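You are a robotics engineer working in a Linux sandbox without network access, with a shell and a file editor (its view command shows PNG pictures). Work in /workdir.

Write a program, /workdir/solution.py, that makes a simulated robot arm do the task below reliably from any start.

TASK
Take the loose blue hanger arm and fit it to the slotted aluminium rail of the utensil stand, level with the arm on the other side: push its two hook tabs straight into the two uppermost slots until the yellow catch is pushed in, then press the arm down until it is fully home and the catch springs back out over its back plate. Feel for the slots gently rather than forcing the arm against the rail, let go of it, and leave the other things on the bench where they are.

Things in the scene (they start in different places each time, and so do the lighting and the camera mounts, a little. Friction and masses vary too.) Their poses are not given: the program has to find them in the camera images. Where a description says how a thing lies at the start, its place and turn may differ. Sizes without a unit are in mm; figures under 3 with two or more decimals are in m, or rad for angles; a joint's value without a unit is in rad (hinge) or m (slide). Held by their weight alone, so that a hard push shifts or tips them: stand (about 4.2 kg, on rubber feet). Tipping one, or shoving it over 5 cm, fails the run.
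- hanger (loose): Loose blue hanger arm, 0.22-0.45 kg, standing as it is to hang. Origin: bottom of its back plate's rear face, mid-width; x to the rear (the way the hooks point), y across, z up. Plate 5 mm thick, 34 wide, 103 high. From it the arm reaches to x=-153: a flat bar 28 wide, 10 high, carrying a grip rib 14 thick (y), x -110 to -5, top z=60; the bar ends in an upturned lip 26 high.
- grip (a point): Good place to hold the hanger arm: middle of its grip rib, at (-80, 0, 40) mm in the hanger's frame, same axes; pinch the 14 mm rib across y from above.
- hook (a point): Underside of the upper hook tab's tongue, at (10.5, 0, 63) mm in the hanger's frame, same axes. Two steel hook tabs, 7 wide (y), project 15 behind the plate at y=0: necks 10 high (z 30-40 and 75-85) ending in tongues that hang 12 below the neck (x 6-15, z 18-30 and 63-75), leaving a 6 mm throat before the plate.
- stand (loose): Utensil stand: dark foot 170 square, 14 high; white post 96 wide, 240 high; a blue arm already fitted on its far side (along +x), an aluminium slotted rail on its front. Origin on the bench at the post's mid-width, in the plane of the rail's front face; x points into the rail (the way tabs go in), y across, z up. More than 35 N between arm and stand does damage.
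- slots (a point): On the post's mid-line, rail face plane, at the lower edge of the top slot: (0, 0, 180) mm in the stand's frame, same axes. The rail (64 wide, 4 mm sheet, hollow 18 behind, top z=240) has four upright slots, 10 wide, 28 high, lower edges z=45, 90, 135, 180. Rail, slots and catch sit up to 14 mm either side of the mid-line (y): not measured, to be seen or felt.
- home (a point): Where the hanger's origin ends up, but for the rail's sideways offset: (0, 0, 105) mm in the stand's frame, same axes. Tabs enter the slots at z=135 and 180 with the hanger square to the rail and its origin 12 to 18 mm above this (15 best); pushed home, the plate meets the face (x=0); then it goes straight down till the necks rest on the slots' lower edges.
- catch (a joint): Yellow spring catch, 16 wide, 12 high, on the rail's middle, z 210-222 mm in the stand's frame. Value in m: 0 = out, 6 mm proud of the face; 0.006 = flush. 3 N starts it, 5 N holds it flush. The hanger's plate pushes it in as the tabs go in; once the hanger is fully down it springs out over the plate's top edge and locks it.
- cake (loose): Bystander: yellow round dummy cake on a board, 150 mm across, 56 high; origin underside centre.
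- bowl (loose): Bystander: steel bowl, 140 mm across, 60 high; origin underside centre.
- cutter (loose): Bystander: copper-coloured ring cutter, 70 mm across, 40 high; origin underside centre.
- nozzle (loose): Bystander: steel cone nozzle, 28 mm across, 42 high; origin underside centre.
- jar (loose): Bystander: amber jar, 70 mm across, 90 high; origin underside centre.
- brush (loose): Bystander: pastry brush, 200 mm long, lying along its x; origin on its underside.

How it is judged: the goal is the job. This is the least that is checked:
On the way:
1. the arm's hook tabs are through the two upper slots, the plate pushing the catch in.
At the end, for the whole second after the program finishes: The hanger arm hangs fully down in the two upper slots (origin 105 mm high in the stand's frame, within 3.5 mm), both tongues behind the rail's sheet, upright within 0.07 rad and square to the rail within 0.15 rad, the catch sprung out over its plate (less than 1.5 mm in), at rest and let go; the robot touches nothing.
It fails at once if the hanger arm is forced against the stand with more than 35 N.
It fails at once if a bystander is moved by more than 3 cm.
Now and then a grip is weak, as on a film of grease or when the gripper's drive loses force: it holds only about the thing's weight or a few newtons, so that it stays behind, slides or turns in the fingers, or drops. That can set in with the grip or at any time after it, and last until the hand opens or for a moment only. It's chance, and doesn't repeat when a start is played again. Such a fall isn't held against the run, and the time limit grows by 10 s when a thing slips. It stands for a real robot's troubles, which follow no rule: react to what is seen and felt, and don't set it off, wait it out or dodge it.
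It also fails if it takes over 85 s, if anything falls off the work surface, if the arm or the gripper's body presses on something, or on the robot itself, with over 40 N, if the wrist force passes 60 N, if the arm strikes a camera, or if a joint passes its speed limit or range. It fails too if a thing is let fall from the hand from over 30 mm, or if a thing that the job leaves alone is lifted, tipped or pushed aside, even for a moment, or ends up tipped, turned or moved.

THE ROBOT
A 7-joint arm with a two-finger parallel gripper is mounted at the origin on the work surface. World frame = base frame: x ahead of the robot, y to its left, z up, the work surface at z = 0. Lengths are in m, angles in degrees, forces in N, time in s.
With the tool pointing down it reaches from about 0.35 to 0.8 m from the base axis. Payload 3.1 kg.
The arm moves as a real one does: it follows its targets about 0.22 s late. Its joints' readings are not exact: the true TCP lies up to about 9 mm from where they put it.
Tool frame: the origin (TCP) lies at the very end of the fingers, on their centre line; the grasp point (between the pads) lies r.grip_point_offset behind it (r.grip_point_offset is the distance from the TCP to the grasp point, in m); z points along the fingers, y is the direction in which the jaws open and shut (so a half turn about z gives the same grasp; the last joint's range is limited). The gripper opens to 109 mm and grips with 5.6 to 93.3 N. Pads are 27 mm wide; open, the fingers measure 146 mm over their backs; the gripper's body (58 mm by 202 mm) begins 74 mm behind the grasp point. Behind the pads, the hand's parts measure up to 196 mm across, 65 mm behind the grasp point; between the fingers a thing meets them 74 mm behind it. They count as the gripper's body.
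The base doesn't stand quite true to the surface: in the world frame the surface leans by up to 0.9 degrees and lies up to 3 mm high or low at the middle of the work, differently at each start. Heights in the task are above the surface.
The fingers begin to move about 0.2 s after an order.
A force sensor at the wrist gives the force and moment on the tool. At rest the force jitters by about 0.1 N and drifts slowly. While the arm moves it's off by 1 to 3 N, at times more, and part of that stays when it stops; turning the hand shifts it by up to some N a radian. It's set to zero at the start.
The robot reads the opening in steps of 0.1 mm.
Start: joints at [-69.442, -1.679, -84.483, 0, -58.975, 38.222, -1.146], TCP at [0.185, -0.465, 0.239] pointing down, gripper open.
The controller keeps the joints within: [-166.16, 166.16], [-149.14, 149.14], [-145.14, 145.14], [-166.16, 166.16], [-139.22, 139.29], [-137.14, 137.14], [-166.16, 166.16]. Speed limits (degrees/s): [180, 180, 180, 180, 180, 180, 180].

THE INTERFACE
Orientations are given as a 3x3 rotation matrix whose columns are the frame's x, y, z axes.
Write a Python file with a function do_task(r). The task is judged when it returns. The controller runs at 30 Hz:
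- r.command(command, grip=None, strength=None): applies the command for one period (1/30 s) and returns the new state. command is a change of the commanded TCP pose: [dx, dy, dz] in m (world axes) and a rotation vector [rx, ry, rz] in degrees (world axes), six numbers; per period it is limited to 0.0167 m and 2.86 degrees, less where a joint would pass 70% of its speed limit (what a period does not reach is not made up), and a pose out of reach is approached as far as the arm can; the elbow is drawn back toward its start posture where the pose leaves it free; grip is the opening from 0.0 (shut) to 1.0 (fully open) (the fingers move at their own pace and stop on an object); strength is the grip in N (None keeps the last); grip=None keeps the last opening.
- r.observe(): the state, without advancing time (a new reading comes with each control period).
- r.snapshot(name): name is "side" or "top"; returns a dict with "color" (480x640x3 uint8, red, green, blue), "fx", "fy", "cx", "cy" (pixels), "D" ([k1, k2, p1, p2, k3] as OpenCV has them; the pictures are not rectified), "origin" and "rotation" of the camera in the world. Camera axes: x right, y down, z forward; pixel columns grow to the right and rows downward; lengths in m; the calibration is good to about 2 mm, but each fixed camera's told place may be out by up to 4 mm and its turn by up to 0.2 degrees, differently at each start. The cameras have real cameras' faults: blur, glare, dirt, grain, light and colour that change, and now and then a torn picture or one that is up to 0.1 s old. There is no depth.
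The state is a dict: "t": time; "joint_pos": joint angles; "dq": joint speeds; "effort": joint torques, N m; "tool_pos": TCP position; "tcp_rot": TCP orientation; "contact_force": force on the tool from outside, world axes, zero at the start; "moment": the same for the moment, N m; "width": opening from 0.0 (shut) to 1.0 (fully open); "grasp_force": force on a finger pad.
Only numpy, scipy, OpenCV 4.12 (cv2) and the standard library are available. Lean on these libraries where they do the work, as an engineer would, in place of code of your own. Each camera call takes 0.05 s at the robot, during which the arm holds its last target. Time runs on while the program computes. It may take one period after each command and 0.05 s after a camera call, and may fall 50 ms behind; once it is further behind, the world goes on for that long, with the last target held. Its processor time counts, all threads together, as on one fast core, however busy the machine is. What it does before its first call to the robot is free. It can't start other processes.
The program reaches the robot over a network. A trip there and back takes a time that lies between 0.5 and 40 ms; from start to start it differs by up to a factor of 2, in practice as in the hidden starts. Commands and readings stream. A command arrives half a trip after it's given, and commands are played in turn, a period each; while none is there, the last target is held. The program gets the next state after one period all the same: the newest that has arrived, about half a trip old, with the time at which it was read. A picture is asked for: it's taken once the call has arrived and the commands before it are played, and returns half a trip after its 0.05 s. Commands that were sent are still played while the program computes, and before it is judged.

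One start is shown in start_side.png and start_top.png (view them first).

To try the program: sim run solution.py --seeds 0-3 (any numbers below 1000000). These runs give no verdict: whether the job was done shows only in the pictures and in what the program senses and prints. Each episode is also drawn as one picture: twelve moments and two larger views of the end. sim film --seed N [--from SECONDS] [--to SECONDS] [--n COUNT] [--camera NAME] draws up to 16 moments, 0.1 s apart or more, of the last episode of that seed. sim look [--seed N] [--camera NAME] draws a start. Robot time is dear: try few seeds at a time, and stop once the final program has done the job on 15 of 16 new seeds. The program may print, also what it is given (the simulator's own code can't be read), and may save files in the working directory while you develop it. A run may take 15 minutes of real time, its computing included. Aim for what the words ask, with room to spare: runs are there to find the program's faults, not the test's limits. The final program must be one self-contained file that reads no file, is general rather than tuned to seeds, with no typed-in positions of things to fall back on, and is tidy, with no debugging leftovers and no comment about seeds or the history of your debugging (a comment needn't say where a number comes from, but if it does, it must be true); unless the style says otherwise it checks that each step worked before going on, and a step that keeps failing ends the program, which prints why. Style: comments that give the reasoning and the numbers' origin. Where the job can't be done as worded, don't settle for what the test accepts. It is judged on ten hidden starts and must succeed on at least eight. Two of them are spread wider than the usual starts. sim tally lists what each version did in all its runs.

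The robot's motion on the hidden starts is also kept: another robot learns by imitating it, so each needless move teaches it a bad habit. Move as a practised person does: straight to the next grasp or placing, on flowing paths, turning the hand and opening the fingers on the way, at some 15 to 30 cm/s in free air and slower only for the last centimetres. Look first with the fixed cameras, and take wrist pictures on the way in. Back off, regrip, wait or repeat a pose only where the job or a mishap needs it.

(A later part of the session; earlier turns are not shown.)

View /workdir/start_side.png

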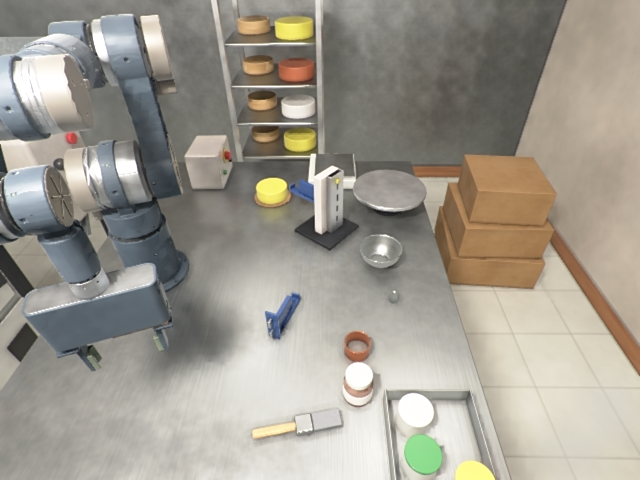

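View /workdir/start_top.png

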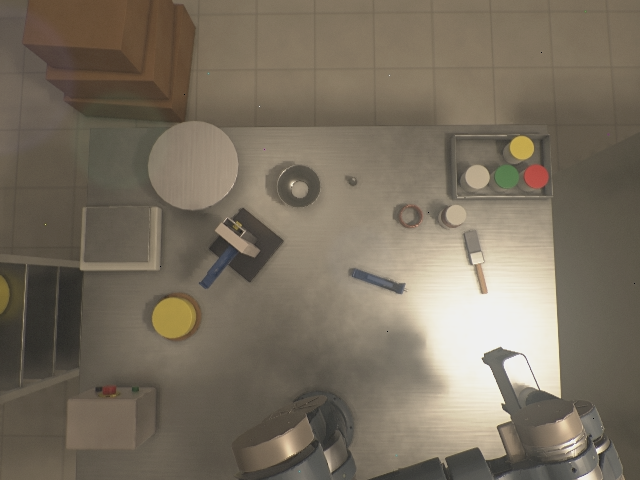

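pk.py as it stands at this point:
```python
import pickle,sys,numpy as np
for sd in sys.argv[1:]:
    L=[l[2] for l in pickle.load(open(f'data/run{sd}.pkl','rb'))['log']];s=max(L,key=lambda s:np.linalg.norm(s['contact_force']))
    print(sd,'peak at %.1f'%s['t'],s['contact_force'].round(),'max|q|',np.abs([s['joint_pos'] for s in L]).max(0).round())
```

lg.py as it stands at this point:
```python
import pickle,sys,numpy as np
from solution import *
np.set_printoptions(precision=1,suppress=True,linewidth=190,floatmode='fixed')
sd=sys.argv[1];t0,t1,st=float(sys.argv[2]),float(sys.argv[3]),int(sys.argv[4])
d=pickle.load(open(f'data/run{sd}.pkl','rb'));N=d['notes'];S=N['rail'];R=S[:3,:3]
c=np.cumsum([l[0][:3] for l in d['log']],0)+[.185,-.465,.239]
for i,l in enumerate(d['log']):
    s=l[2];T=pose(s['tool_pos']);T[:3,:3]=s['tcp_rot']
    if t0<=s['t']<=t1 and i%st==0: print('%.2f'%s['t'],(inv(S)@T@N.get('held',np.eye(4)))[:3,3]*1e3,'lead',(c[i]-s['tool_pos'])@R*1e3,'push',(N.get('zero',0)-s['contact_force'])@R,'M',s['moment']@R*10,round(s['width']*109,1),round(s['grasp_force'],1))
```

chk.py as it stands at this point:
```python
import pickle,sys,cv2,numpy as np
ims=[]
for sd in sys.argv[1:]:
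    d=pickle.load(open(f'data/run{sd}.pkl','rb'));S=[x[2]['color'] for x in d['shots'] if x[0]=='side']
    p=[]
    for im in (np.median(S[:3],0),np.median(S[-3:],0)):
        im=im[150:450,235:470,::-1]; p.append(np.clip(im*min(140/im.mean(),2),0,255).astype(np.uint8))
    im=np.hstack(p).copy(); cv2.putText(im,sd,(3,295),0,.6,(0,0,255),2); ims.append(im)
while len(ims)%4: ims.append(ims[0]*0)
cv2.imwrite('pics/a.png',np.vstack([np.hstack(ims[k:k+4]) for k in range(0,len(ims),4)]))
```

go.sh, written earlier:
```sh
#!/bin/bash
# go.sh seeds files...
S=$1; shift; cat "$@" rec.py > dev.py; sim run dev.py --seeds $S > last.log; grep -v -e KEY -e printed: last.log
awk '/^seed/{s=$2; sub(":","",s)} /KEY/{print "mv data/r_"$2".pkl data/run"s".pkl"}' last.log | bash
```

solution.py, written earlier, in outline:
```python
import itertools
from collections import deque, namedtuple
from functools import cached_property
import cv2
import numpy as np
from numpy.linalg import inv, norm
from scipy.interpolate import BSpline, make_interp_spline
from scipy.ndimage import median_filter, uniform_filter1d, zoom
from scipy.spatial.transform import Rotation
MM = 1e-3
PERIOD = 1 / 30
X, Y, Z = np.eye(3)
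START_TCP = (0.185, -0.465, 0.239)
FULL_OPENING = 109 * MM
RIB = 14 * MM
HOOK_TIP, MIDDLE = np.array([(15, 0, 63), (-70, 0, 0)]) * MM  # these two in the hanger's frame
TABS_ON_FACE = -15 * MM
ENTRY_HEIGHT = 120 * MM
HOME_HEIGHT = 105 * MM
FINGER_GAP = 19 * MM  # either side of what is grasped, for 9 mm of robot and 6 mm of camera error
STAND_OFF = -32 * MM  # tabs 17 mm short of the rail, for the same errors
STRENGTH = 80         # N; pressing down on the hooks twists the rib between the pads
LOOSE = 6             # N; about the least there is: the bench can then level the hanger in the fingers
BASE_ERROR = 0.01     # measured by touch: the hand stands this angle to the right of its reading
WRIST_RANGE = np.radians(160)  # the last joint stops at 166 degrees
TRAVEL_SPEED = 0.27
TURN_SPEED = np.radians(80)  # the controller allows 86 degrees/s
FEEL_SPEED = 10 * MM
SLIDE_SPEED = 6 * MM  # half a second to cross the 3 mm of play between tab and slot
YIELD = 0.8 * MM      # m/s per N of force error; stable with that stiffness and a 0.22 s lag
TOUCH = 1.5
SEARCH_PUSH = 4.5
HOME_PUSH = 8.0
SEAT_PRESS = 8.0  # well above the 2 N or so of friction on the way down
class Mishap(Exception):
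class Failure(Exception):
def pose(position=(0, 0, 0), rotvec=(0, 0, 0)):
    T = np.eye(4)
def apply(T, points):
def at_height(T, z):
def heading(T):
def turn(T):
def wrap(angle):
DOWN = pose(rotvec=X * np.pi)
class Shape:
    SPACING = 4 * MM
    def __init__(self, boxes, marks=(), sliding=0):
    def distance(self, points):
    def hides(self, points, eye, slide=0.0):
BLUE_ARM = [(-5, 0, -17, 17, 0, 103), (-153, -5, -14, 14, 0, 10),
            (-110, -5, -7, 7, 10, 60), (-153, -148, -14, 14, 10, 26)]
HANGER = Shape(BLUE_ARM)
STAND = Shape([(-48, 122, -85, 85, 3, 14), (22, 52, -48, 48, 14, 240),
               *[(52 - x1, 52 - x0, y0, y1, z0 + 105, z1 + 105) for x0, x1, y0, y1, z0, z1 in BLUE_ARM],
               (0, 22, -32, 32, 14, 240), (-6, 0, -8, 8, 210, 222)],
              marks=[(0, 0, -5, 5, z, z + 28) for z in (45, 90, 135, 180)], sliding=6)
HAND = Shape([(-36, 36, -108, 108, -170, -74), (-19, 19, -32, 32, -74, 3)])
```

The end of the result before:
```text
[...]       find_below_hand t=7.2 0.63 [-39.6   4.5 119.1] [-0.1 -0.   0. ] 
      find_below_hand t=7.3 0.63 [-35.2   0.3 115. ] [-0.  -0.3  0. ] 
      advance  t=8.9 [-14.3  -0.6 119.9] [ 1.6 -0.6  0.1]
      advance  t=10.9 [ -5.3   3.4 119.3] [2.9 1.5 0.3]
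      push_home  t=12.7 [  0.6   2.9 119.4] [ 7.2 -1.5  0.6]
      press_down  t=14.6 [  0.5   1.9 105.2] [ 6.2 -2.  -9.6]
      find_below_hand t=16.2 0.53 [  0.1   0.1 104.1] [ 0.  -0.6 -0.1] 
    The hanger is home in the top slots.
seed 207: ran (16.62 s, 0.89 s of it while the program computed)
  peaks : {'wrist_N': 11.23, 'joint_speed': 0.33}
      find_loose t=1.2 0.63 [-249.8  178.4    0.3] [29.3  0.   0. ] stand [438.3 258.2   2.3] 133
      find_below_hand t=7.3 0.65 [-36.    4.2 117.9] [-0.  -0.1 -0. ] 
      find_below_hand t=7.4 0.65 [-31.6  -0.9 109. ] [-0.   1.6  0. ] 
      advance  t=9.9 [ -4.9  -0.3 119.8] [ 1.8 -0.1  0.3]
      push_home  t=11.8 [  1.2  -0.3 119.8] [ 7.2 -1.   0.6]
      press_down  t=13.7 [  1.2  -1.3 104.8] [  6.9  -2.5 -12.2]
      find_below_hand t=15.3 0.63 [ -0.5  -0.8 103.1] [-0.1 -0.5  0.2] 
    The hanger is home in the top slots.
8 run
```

```bash
cd /workdir; ./go.sh 208-215 solution.py trace.py | grep -v -e drawn -e ' take' | sed 's/(forces smoothed.*limit)//'; python3 pk.py $(seq 200 215); python3 lg.py 202 5 7 4 | cut -c1-140;  python3 chk.py $(seq 200 215)
```

View /workdir/pics/a.png

```text
seed 208: ran (16.77 s, 0.83 s of it while the program computed)
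  peaks : {'wrist_N': 9.61, 'joint_speed': 0.49}
      find_loose t=1.1 0.64 [-355.   387.    -2.7] [90.4 -0.  -0. ] stand [531.9 274.3   2.1] 133
      grasp [-65.   0.  39.] 19.0 [array([-176.7,  118.9,   40.7])]
      find_below_hand t=7.3 0.64 [-37.7   0.4 117.9] [ 0. -0.  0.] 
      find_below_hand t=7.4 0.65 [-37.1  -1.4 114.2] [0. 1. 0.] 
      advance  t=10.0 [ -4.4  -0.5 119.8] [ 1.7 -0.5  0.1]
      push_home  t=11.9 [  1.7  -0.5 119.7] [ 7.  -0.7  1.1]
      press_down  t=13.9 [  2.2  -1.2 103.8] [  5.5  -2.  -12.3]
      find_below_hand t=15.5 0.59 [ -0.6  -0.8 103.4] [-0.6 -0.7  0.1] 
    The hanger is home in the top slots.
seed 209: ran (16.32 s, 0.99 s of it while the program computed)
  peaks : {'wrist_N': 10.13, 'joint_speed': 0.26}
      find_loose t=1.2 0.74 [-137.9  155.6    0.2] [-22.1   0.    0. ] stand [492.9 158.6   0.5] 117
      grasp [-65.   0.  39.] 19.0 []
      find_below_hand t=6.8 0.67 [-34.6   1.2 118.1] [-0.1 -0.2  0. ] 
      find_below_hand t=6.9 0.68 [-30.9  -0.1 120.6] [-0.  -2.8  0. ] 
      advance  t=9.6 [ -2.8  -0.4 119.8] [ 2.4 -0.4  0.1]
      push_home  t=11.5 [  3.3  -0.4 119.8] [ 7.1 -0.5  1. ]
      press_down  t=13.4 [  3.3  -1.3 104.6] [  6.7  -2.2 -12. ]
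      find_below_hand t=15.0 0.59 [ -0.4  -1.  103.9] [ 0.2 -0.2 -0.1] 
    The hanger is home in the top slots.
seed 210: ran (16.86 s, 0.85 s of it while the program computed)
  peaks : {'wrist_N': 8.78, 'joint_speed': 0.18}
      find_loose t=1.1 0.69 [-105.6  229.3    0.8] [ 4.1  0.  -0. ] stand [637.8 149.8  -0.7] 134
      grasp [-65.   0.  39.] 19.0 [array([-203.7,   38.1,   39.4])]
      find_below_hand t=7.2 0.73 [-36.2   5.2 118. ] [-0.1 -0.2 -0. ] 
      find_below_hand t=7.2 0.75 [-32.6  -0.3 112.7] [-0.1 -0.3 -0. ] 
      advance  t=9.0 [-12.7  -0.7 119.9] [ 1.6 -0.4  0. ]
      advance  t=10.2 [ -3.8  -2.5 119.4] [ 1.8 -0.4  0.5]
      push_home  t=12.1 [  2.3  -2.6 119.5] [ 7.2  0.1 -0.1]
      press_down  t=14.0 [  2.3  -3.  104.3] [ 6.  -1.9 -9.6]
      find_below_hand t=15.6 0.65 [ -0.3  -0.5 105.3] [ 0.3 -0.9 -0.2] 
    The hanger is home in the top slots.
seed 211: ran (19.0 s, 0.84 s of it while the program computed)
  peaks : {'wrist_N': 8.46, 'joint_speed': 0.25}
      find_loose t=1.1 0.59 [-57.6 251.5   1.8] [-70.6   0.   -0. ] stand [661.8 160.6   1.2] 135
      grasp [-65.   0.  39.] 19.0 []
      find_below_hand t=7.2 0.61 [-35.3  10.7 118.4] [-0.  -0.   0.1] 
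      find_below_hand t=7.3 0.63 [-29.5  -0.1 107.1] [-0.1  0.7  0.1] 
      advance  t=9.0 [-13.6  -0.8 120. ] [ 1.9 -0.5 -0.3]
      advance  t=12.3 [ -4.7   2.6 119.5] [1.8 0.4 0. ]
      push_home  t=14.4 [  1.4   2.6 119.6] [ 7.  -0.8 -0.2]
      press_down  t=16.1 [  1.3   2.2 107.1] [  5.9  -2.5 -10.6]
      find_below_hand t=17.7 0.56 [  0.    0.1 107.1] [-0.9 -0.8  0.1] 
    The hanger is home in the top slots.
seed 212: ran (17.2 s, 1.08 s of it while the program computed)
  peaks : {'wrist_N': 9.4, 'joint_speed': 0.27}
      find_loose t=1.3 0.61 [-71.2 377.6  -1. ] [-86.9   0.    0. ] stand [635.7 221.1  -2.6] 139
      grasp [-65.   0.  39.] 19.0 []
      find_below_hand t=7.5 0.54 [-40.5   2.1 119.1] [-0.1  0.   0. ] 
      find_below_hand t=7.6 0.54 [-39.    0.3 117.9] [-0.  -0.2  0. ] 
      advance  t=10.2 [ -5.4  -0.8 120. ] [ 1.8 -0.6  0.1]
      push_home  t=12.3 [  0.6  -0.9 120.1] [ 7.1 -0.  -0.1]
      press_down  t=14.3 [  0.5  -1.4 105.1] [  6.   -2.2 -10.1]
      find_below_hand t=15.8 0.51 [ -0.6  -0.7 104.8] [-0.7 -0.6 -0.1] 
    The hanger is home in the top slots.
seed 213: ran (17.52 s, 0.93 s of it while the program computed)
  peaks : {'wrist_N': 9.28, 'joint_speed': 0.47}
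      find_loose t=1.2 0.73 [-79.8 373.2  -0.1] [77.8 -0.  -0.1] stand [635.3  94.7   1.4] 128
      grasp [-65.   0.  39.] 19.0 []
      find_below_hand t=7.1 0.66 [-37.7   8.2 117.6] [0.  0.1 0. ] 
      find_below_hand t=7.1 0.67 [-31.7   0.5 107.8] [0.  0.6 0.1] 
      advance  t=8.9 [-14.2  -0.9 120.7] [ 2.4 -0.4  0.1]
      advance  t=10.7 [ -5.5   2.6 120.1] [2.  1.1 0.5]
      push_home  t=12.7 [  0.7   2.6 120. ] [ 7.  -0.5  0.5]
      press_down  t=14.6 [  0.6   2.1 105.5] [  6.   -2.1 -10.7]
      find_below_hand t=16.2 0.58 [  0.3   0.3 103.9] [-0.8 -0.1  0. ] 
    The hanger is home in the top slots.
seed 214: ran (22.69 s, 0.92 s of it while the program computed)
  peaks : {'wrist_N': 13.64, 'joint_speed': 0.31}
      find_loose t=1.1 0.64 [-150.2  221.5    0.5] [-69.1   0.    0. ] stand [512.2 187.2   2.8] 143
      grasp [-65.   0.  39.] 19.0 []
    Mishap: the grip has lost its force.
      set_down t=8.8 w=52.0 [-18.   1. -94.   1. -55.  30.  88.] [1.1 1.6 0.9]
      find_below_hand t=9.0 0.61 [-151.   219.2   -0.3] [-68.5   0.    0. ] 
      grasp [-65.   0.  39.] 19.0 []
      find_below_hand t=13.1 0.48 [-35.5   6.9 118.5] [-0.1 -0.1  0. ] 
      find_below_hand t=13.2 0.51 [-33.2  -0.3 106.1] [-0.1  2.7  0. ] 
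      advance  t=15.8 [ -4.   -0.6 119.9] [ 1.6 -0.5  0.1]
      push_home  t=17.9 [  2.1  -0.7 120. ] [ 7.2 -0.7  0.1]
      press_down  t=19.8 [  2.   -0.9 104.9] [  5.8  -2.7 -13.1]
      find_below_hand t=21.3 0.54 [ -0.4  -0.2 105.5] [-0.6 -0.6 -0. ] 
    The hanger is home in the top slots.
seed 215: ran (16.62 s, 0.98 s of it while the program computed)
  peaks : {'wrist_N': 9.89, 'joint_speed': 0.47}
      find_loose t=1.2 0.63 [-69.5 348.9  -1.4] [72.6  0.  -0.1] stand [647.6  92.6   0.4] 141
      grasp [-65.   0.  39.] 19.0 []
      find_below_hand t=7.2 0.56 [-31.9   2.1 119.1] [ 0.  0. -0.] 
      find_below_hand t=7.2 0.56 [-31.1   0.4 117.6] [-0. -0. -0.] 
      advance  t=9.6 [ -5.4  -0.7 120. ] [ 1.6 -0.7  0.4]
      push_home  t=11.7 [  0.7  -0.7 120. ] [7.2 0.  0.3]
      press_down  t=13.8 [  0.8  -1.  104. ] [  5.1  -1.6 -10.7]
      find_below_hand t=15.3 0.65 [  0.2   0.1 104.8] [ 0.1 -0.9 -0.2] 
    The hanger is home in the top slots.
8 run
200 peak at 14.5 [ 1. -7.  7.] max|q| [ 69.  38.  91.   0.  61.  55. 122.]
201 peak at 15.1 [ 3. -6.  8.] max|q| [ 69.  39.  99.   1.  63.  54. 129.]
202 peak at 10.3 [-1.  2. 13.] max|q| [ 70.   8. 102.   1.  60.  38.  58.]
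203 peak at 14.4 [ 1. -7.  8.] max|q| [ 69.  32.  98.   0.  61.  51. 104.]
204 peak at 14.3 [ 1. -6.  8.] max|q| [69. 32. 99.  0. 61. 51. 77.]
205 peak at 13.6 [ 1. -7.  7.] max|q| [69. 36. 85.  0. 59. 54. 86.]
206 peak at 14.6 [ 3. -6.  8.] max|q| [ 69.  38.  90.   0.  61.  54. 119.]
207 peak at 13.8 [ 3. -6.  9.] max|q| [69. 16. 94.  0. 62. 39. 69.]
208 peak at 13.9 [ 3. -5.  8.] max|q| [69. 21. 89.  0. 60. 44. 67.]
209 peak at 13.4 [ 2. -7.  8.] max|q| [ 69.  16. 109.   0.  65.  40.  74.]
210 peak at 14.1 [ 2. -5.  7.] max|q| [69. 40. 90.  1. 60. 56. 55.]
211 peak at 16.2 [ 2. -5.  7.] max|q| [ 69.  43.  97.   0.  62.  59. 129.]
212 peak at 14.3 [ 2. -8.  7.] max|q| [ 69.  41. 111.   0.  64.  55. 127.]
213 peak at 14.7 [ 2. -6.  7.] max|q| [ 69.  35. 103.   0.  62.  52.  55.]
214 peak at 7.2 [-1.  2. 14.] max|q| [ 69.  17. 100.   1.  62.  42.  88.]
215 peak at 13.8 [ 2. -4.  9.] max|q| [69. 41. 89.  1. 60. 57. 53.]
5.12 [-161.6  247.0   10.0] lead [-2.9 -1.1 36.3] push [-0.3  0.3  1.1] M [-0.3 -1.2  0.1] 13.9 30.0
5.26 [-165.3  246.2   30.2] lead [ 0.6 -0.4 15.9] push [-0.2  0.3  0.0] M [ 0.2 -1.3  0.1] 13.6 80.0
5.39 [-168.4  245.3   43.1] lead [3.5 0.6 2.7] push [ 1.4  0.5 -1.6] M [-0.3  0.9  0.0] 13.6 80.0
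5.53 [-163.4  245.9   43.8] lead [-1.1  0.2  1.9] push [-0.7  0.6  0.1] M [-0.0 -1.4  0.0] 13.6 80.0
5.66 [-163.6  245.8   44.2] lead [-1.0  0.5  0.9] push [ 0.7  0.6 -0.4] M [-0.2 -0.1  0.0] 13.6 80.0
5.79 [-163.7  245.8   44.3] lead [-1.0  0.7  0.3] push [ 0.6  0.6 -0.2] M [-0.2 -0.3  0.0] 13.6 80.0
5.92 [-163.7  245.8   44.3] lead [-1.0  0.9 -0.3] push [ 0.5  0.8 -0.1] M [-0.2 -0.5  0.0] 13.6 80.0
6.06 [-163.7  245.9   44.3] lead [-1.1  0.9 -0.6] push [0.7 0.5 0.2] M [-0.2 -0.6  0.0] 13.6 80.0
6.19 [-164.4  246.2   44.3] lead [-0.4  0.6 -0.7] push [0.6 0.7 0.2] M [-0.1 -0.4  0.0] 13.6 80.0
6.33 [-164.8  246.4   44.0] lead [-0.1  0.4 -0.4] push [0.7 0.5 0.1] M [-0.1 -0.5  0.0] 13.6 80.0
6.46 [-164.9  246.5   43.7] lead [-0.1  0.3 -0.3] push [0.6 0.4 0.0] M [-0.2 -0.4  0.0] 13.6 80.0
6.59 [-164.7  246.6   43.2] lead [-0.3  0.2 -1.6] push [ 0.6  0.5 -0.1] M [-0.2 -0.5 -0.1] 13.6 80.0
6.72 [-164.8  246.6   42.3] lead [-0.1  0.2 -2.6] push [ 0.6  0.4 -0.2] M [-0.2 -0.4  0.0] 13.6 80.0
6.86 [-164.5  246.6   40.4] lead [-0.4  0.2 -2.7] push [ 0.4  0.6 -0.3] M [-0.2 -0.5  0.0] 13.6 80.0
6.99 [-164.5  246.6   38.5] lead [-0.4  0.2 -2.8] push [ 0.3  0.6 -0.3] M [-0.2 -0.4 -0.0] 13.6 80.0
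```

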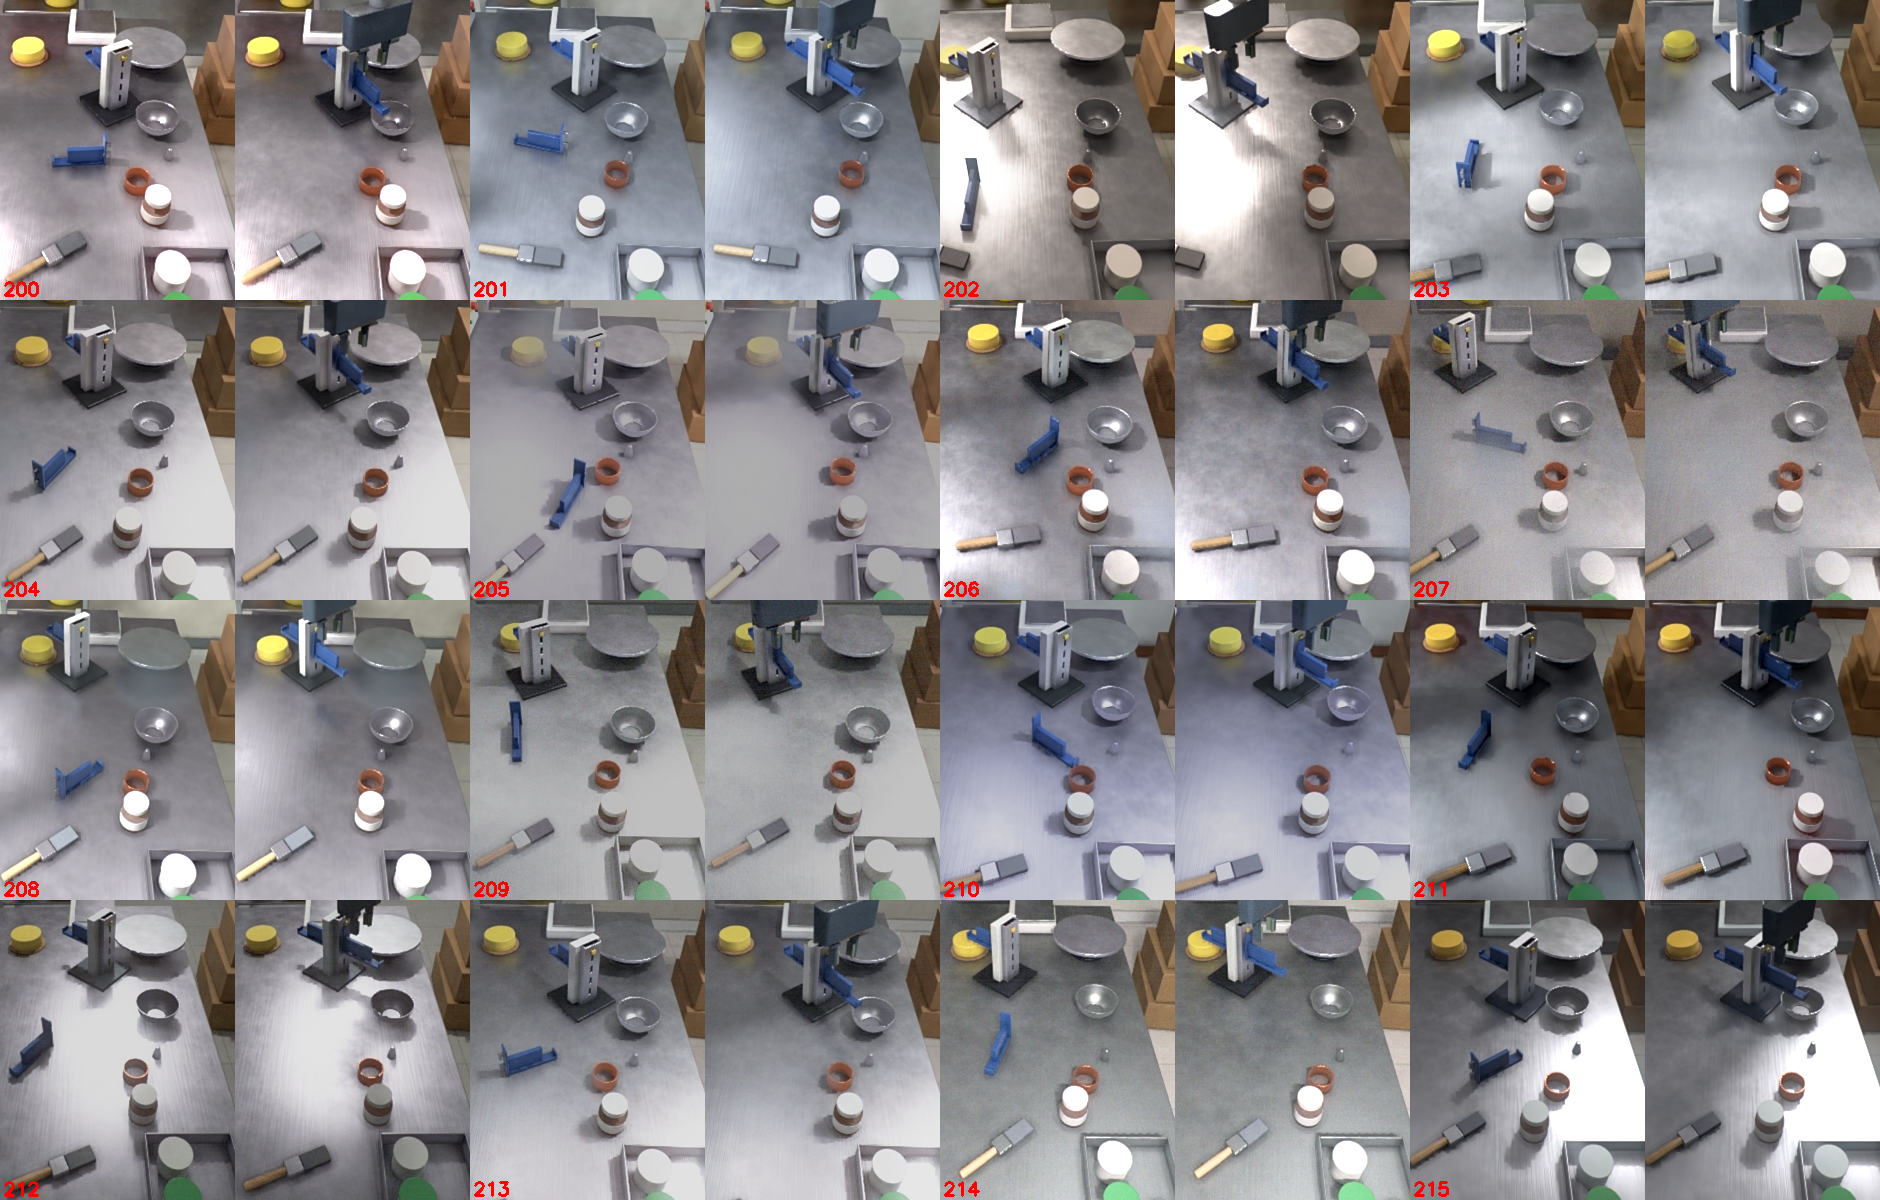

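```bash
cd /workdir; python3 lg.py 211 15.2 16.2 2 | cut -c1-140; md5sum solution.py; grep -n -i -E "seed|NOTES|pickle|open\(|debug|dbg" solution.py; wc -l solution.py; mkdir -p dev && mv a?.py t?.py v?.py vis.py inj?.py kin*.py lg.py pk.py chk.py off.py ed.py exp1.py grab.* rec.py trace.py go.sh dev.py last.log dev/; (cd /tmp && python3 -I -c "import runpy;print(runpy.run_path('/workdir/solution.py')['do_task'])"); sim tally | tail -8; python3 - <<'E'
import pickle,cv2,numpy as np
from solution import *
class R:
    def __init__(s,x): s.x=iter(x)
    def snapshot(s,n): return next(s.x)[2]
o=[]
for sd in range(200,216):
    d=pickle.load(open(f'data/run{sd}.pkl','rb'));v=View(R(d['shots'][-3:]),'side');c=v.project(apply(d['notes']['rail'],[[-.02,0,.17]]))[0].astype(int)
    im=v.image[c[1]-30:c[1]+30,c[0]-30:c[0]+30,::-1];o.append(cv2.resize((im*120/im.mean()).clip(0,255).astype(np.uint8),None,fx=5,fy=5,interpolation=cv2.INTER_CUBIC))
cv2.imwrite('pics/a.png',np.vstack([np.hstack(o[k:k+4]) for k in range(0,16,4)]))
E
```

View /workdir/pics/a.png

```text
15.24 [  1.3   2.2 114.2] lead [ 0.4  0.6 -4.7] push [ 7.3 -0.4 -2.3] M [ 0.1 12.5  0.0] 13.6 80.0
15.31 [  1.3   2.2 113.3] lead [ 0.4  0.6 -4.7] push [ 7.7 -0.6 -1.9] M [ 0.1 12.5  0.1] 13.6 80.0
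15.38 [  1.3   2.2 112.5] lead [ 0.4  0.7 -4.7] push [ 7.4 -0.8 -2.3] M [ 0.2 12.4  0.1] 13.6 80.0
15.44 [  1.3   2.2 111.8] lead [ 0.4  0.7 -4.7] push [ 7.5 -0.7 -2.2] M [ 0.1 12.3  0.1] 13.6 80.0
15.51 [  1.3   2.2 111.0] lead [ 0.4  0.6 -4.7] push [ 7.4 -0.5 -2.4] M [ 0.2 12.2  0.1] 13.6 80.0
15.57 [  1.3   2.2 110.2] lead [ 0.3  0.7 -4.7] push [ 7.5 -0.7 -2.3] M [ 0.2 12.1  0.0] 13.6 80.0
15.64 [  1.3   2.2 109.3] lead [ 0.3  0.7 -4.6] push [ 7.0 -0.2 -1.4] M [-0.3 12.1  0.8] 13.6 80.0
15.71 [  1.4   2.3 108.4] lead [ 0.3  0.7 -4.5] push [ 7.4 -0.4 -2.2] M [ 0.1 12.5  0.7] 13.6 80.0
15.78 [  1.3   2.3 107.6] lead [ 0.3  0.6 -4.5] push [ 7.3 -0.6 -1.9] M [ 0.3 12.4  0.7] 13.6 80.0
15.84 [  1.3   2.3 107.2] lead [ 0.3  0.7 -4.9] push [ 6.5 -0.7 -5.1] M [ 1.5 10.5  1.1] 13.6 80.0
15.91 [  1.3   2.2 107.1] lead [ 0.3  0.7 -4.1] push [ 6.4 -1.6 -8.5] M [3.3 9.8 1.4] 13.6 80.0
15.97 [  1.3   2.2 107.1] lead [ 0.3  0.8 -4.1] push [ 5.9 -2.2 -9.5] M [3.7 8.2 1.3] 13.6 80.0
16.04 [  1.3   2.2 107.1] lead [ 0.4  0.9 -4.0] push [  5.9  -2.1 -10.0] M [4.3 8.1 1.4] 13.6 80.0
16.11 [  1.3   2.2 107.1] lead [-0.4 -0.4  0.3] push [  5.9  -2.4 -10.6] M [4.7 7.5 1.5] 13.6 80.0
16.18 [  1.3   2.2 107.0] lead [-0.4 -0.4  0.3] push [  5.8  -2.3 -11.3] M [4.9 7.4 1.6] 13.6 80.0
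6001ad2e7065e3b8aed7c54a5eecaa80  solution.py
1011 solution.py
version 15, dev.py: 1 runs, on seeds 12; peak wrist force 18 N, highest fall 1 mm, largest shift of a thing to be left alone 0 mm
version 16, dev.py: 1 runs, on seeds 24; peak wrist force 10 N, highest fall 1 mm, largest shift of a thing to be left alone 0 mm
version 17, dev.py: 1 runs, on seeds 23; peak wrist force 12 N, highest fall 0 mm, largest shift of a thing to be left alone 0 mm
version 18, dev.py: 1 runs, on seeds 24; peak wrist force 18 N, highest fall 2 mm, largest shift of a thing to be left alone 0 mm
version 19, dev.py: 1 runs, on seeds 25; peak wrist force 11 N, highest fall 0 mm, largest shift of a thing to be left alone 0 mm
version 20, dev.py: 8 runs, on seeds 100-107; peak wrist force 24 N, highest fall 0 mm, largest shift of a thing to be left alone 0 mm
version 21, dev.py: 16 runs, on seeds 200-215; peak wrist force 14 N, highest fall 0 mm, largest shift of a thing to be left alone 0 mm
The program as it stands hasn't run.
Traceback (most recent call last):
  File "<string>", line 1, in <module>
    import runpy;print(runpy.run_path('/workdir/solution.py')['do_task'])
                       ~~~~~~~~~~~~~~^^^^^^^^^^^^^^^^^^^^^^^^
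  File "/workdir/solution.py", line 15, in <module>
    import cv2
ModuleNotFoundError: No module named 'cv2'
```

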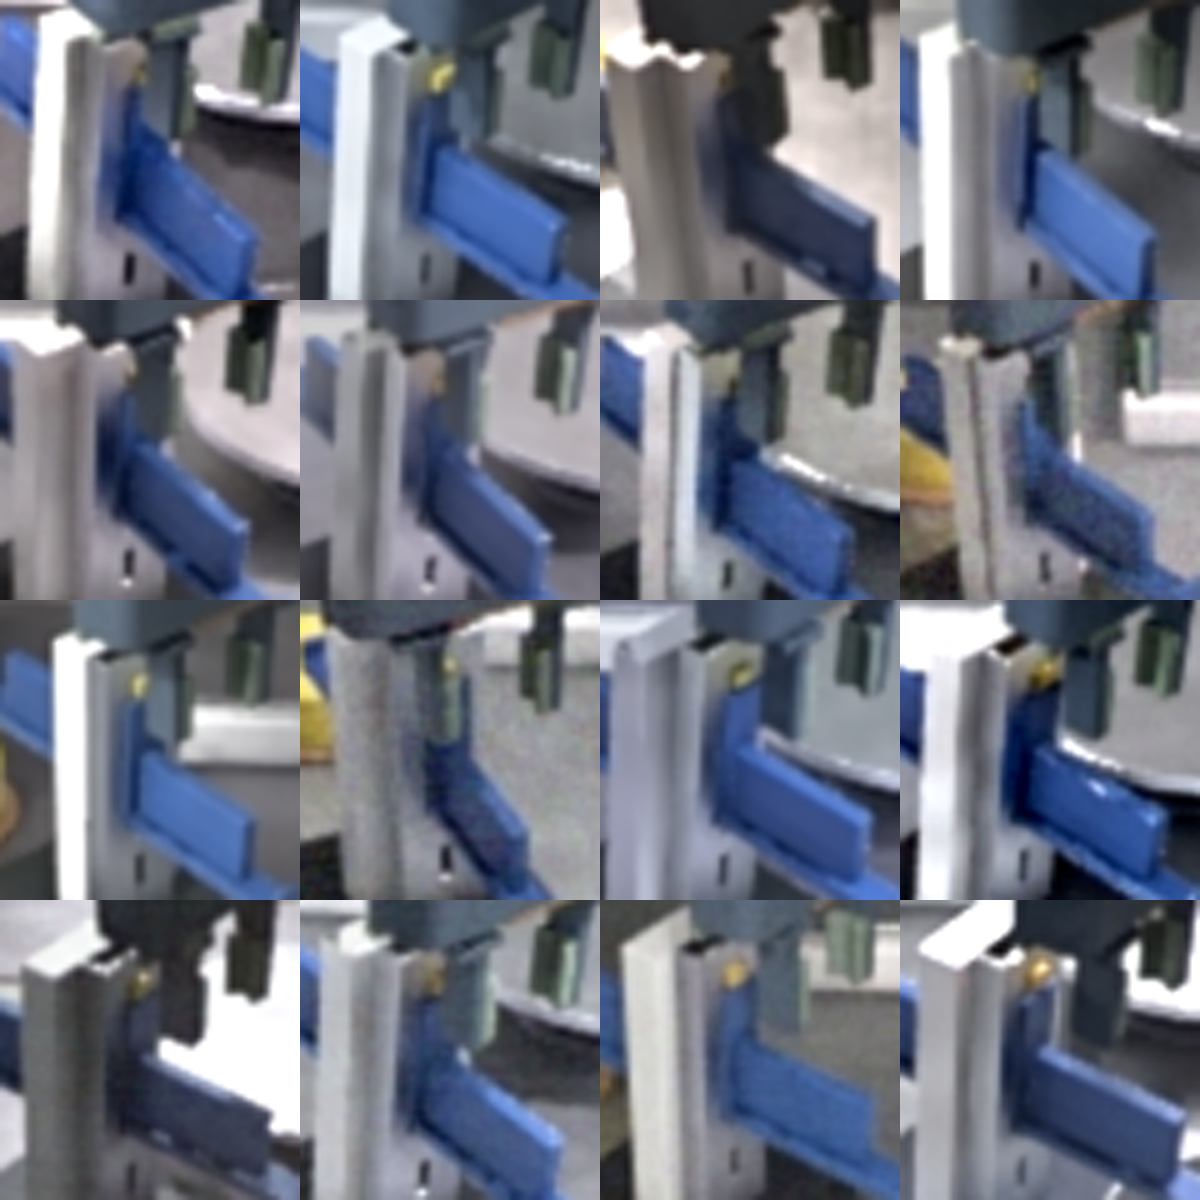

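```bash
cd /workdir; sim run solution.py --seeds 300-301; sim tally | cut -c1-170
```

```text
seed 300: ran (32.08 s, 0.72 s of it while the program computed)
  peaks (forces smoothed over 0.04 s; joint_speed as a share of its limit): {'wrist_N': 12.12, 'joint_speed': 0.33}
  printed:
    Mishap: the grip has lost its force.
    The hanger is home in the top slots.
seed 301: ran (18.27 s, 0.84 s of it while the program computed)
  peaks (forces smoothed over 0.04 s; joint_speed as a share of its limit): {'wrist_N': 11.7, 'joint_speed': 0.41}
  printed:
    The hanger is home in the top slots.
seed 300 drawn, picture: /workdir/pics/film_75_300.png
seed 301 drawn, picture: /workdir/pics/film_75_301.png
2 run
versions 1-10: 37 runs
version 11, dev.py: 1 runs, on seeds 11; peak wrist force 11 N, highest fall 2 mm, largest shift of a thing to be left alone 0 mm
version 12, dev.py: 1 runs, on seeds 18; peak wrist force 12 N, highest fall 0 mm, largest shift of a thing to be left alone 0 mm
version 13, dev.py: 1 runs, on seeds 12; peak wrist force 60 N, highest fall 0 mm, largest shift of a thing to be left alone 0 mm
version 14, dev.py: 4 runs, on seeds 20-23; peak wrist force 14 N, highest fall 95 mm, largest shift of a thing to be left alone 16 mm
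version 15, dev.py: 1 runs, on seeds 12; peak wrist force 18 N, highest fall 1 mm, largest shift of a thing to be left alone 0 mm
version 16, dev.py: 1 runs, on seeds 24; peak wrist force 10 N, highest fall 1 mm, largest shift of a thing to be left alone 0 mm
version 17, dev.py: 1 runs, on seeds 23; peak wrist force 12 N, highest fall 0 mm, largest shift of a thing to be left alone 0 mm
version 18, dev.py: 1 runs, on seeds 24; peak wrist force 18 N, highest fall 2 mm, largest shift of a thing to be left alone 0 mm
version 19, dev.py: 1 runs, on seeds 25; peak wrist force 11 N, highest fall 0 mm, largest shift of a thing to be left alone 0 mm
version 20, dev.py: 8 runs, on seeds 100-107; peak wrist force 24 N, highest fall 0 mm, largest shift of a thing to be left alone 0 mm
version 21, dev.py: 16 runs, on seeds 200-215; peak wrist force 14 N, highest fall 0 mm, largest shift of a thing to be left alone 0 mm
version 22, solution.py as it stands: 2 runs, on seeds 300-301; peak wrist force 12 N, highest fall 0 mm, largest shift of a thing to be left alone 0 mm
```

View /workdir/pics/film_75_300.png

View /workdir/pics/film_75_301.png

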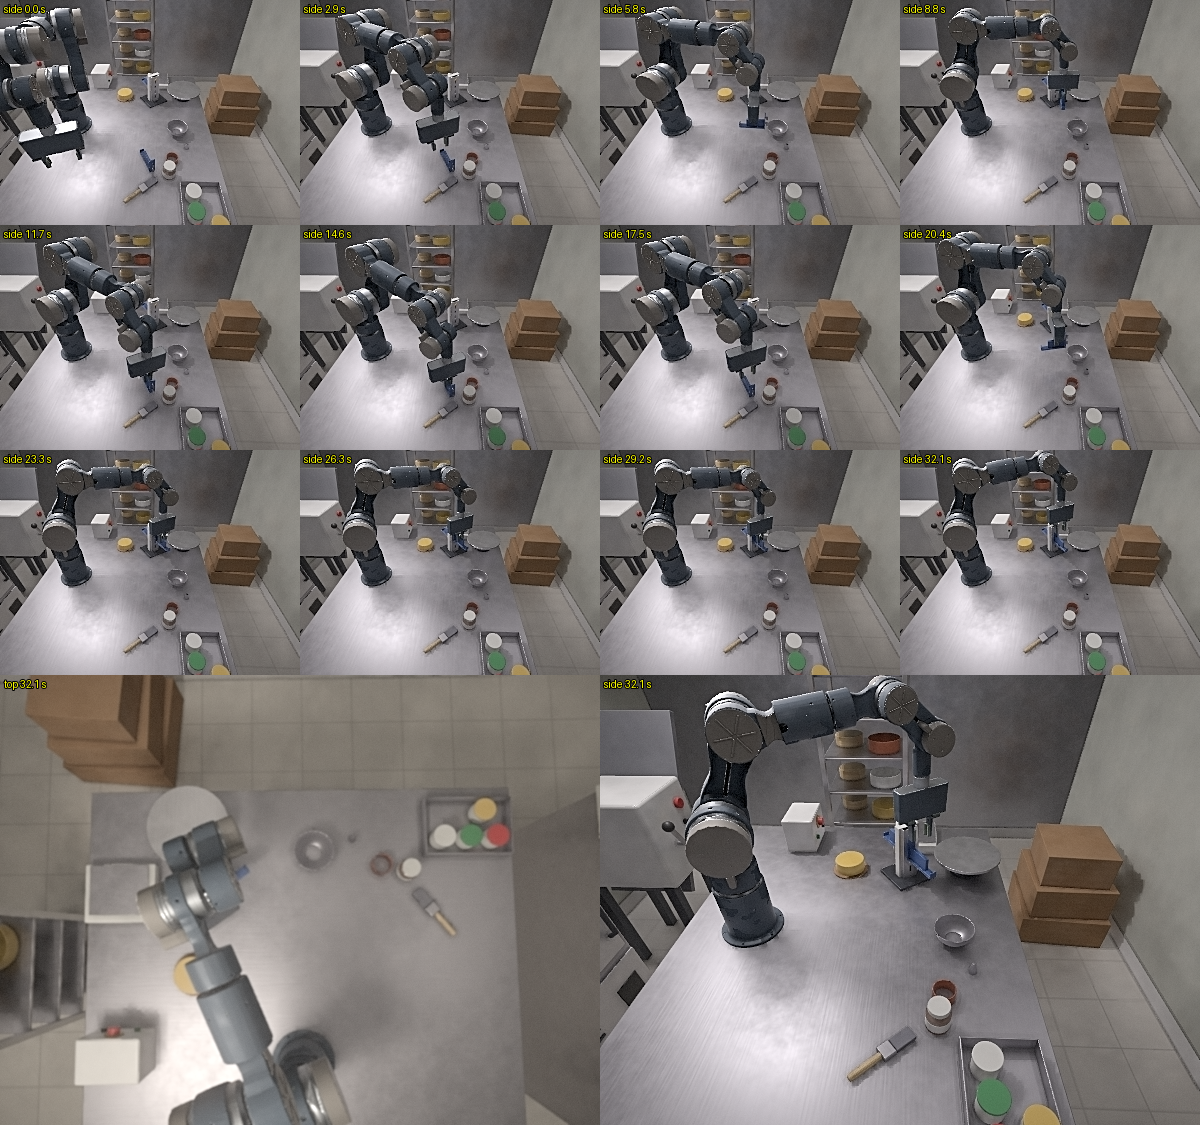

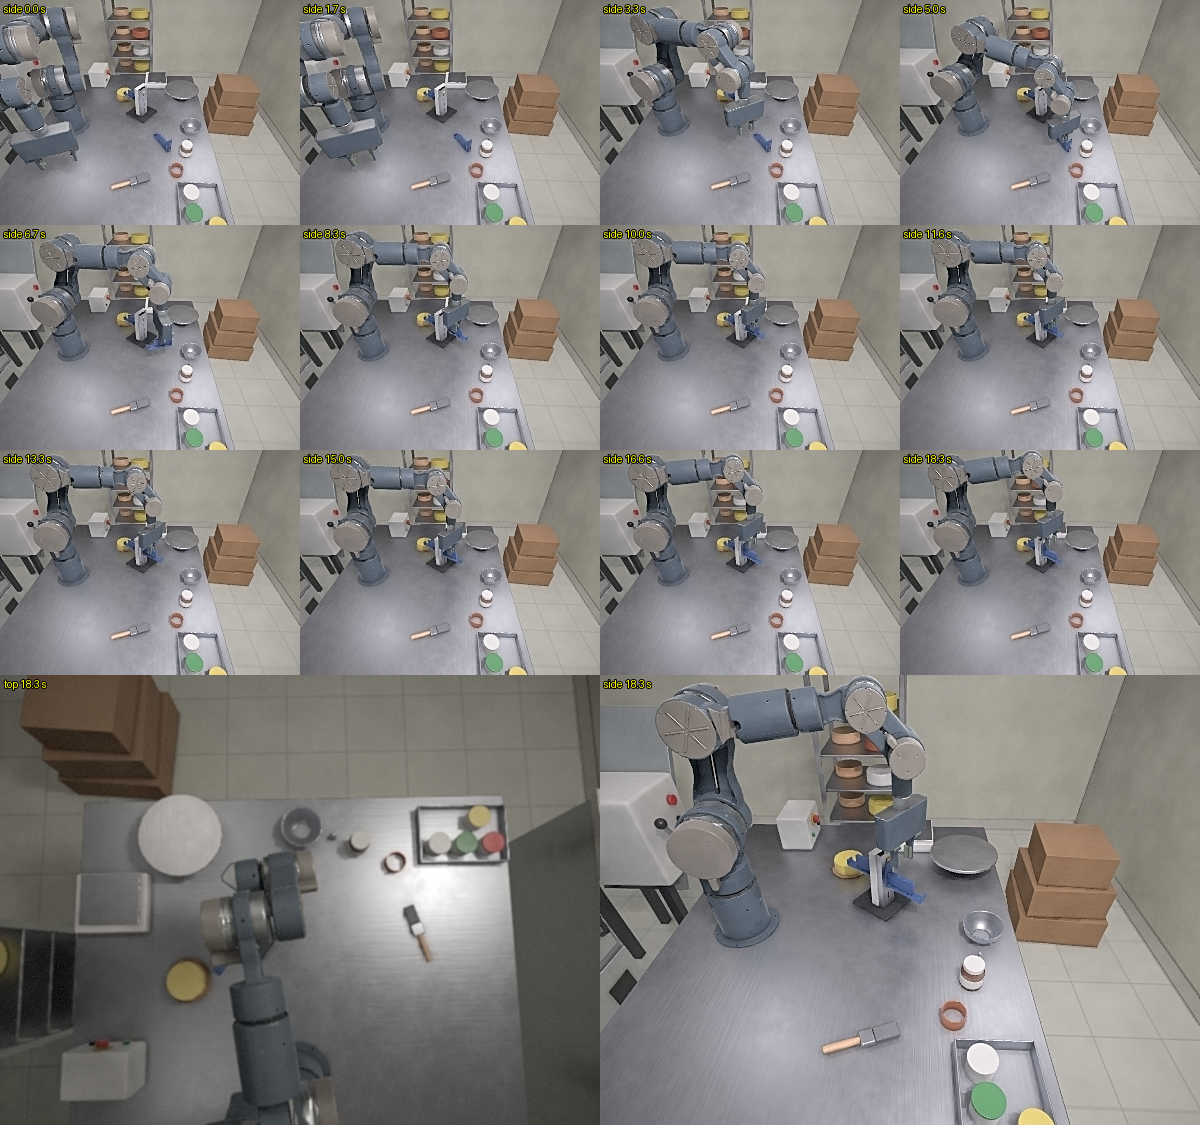

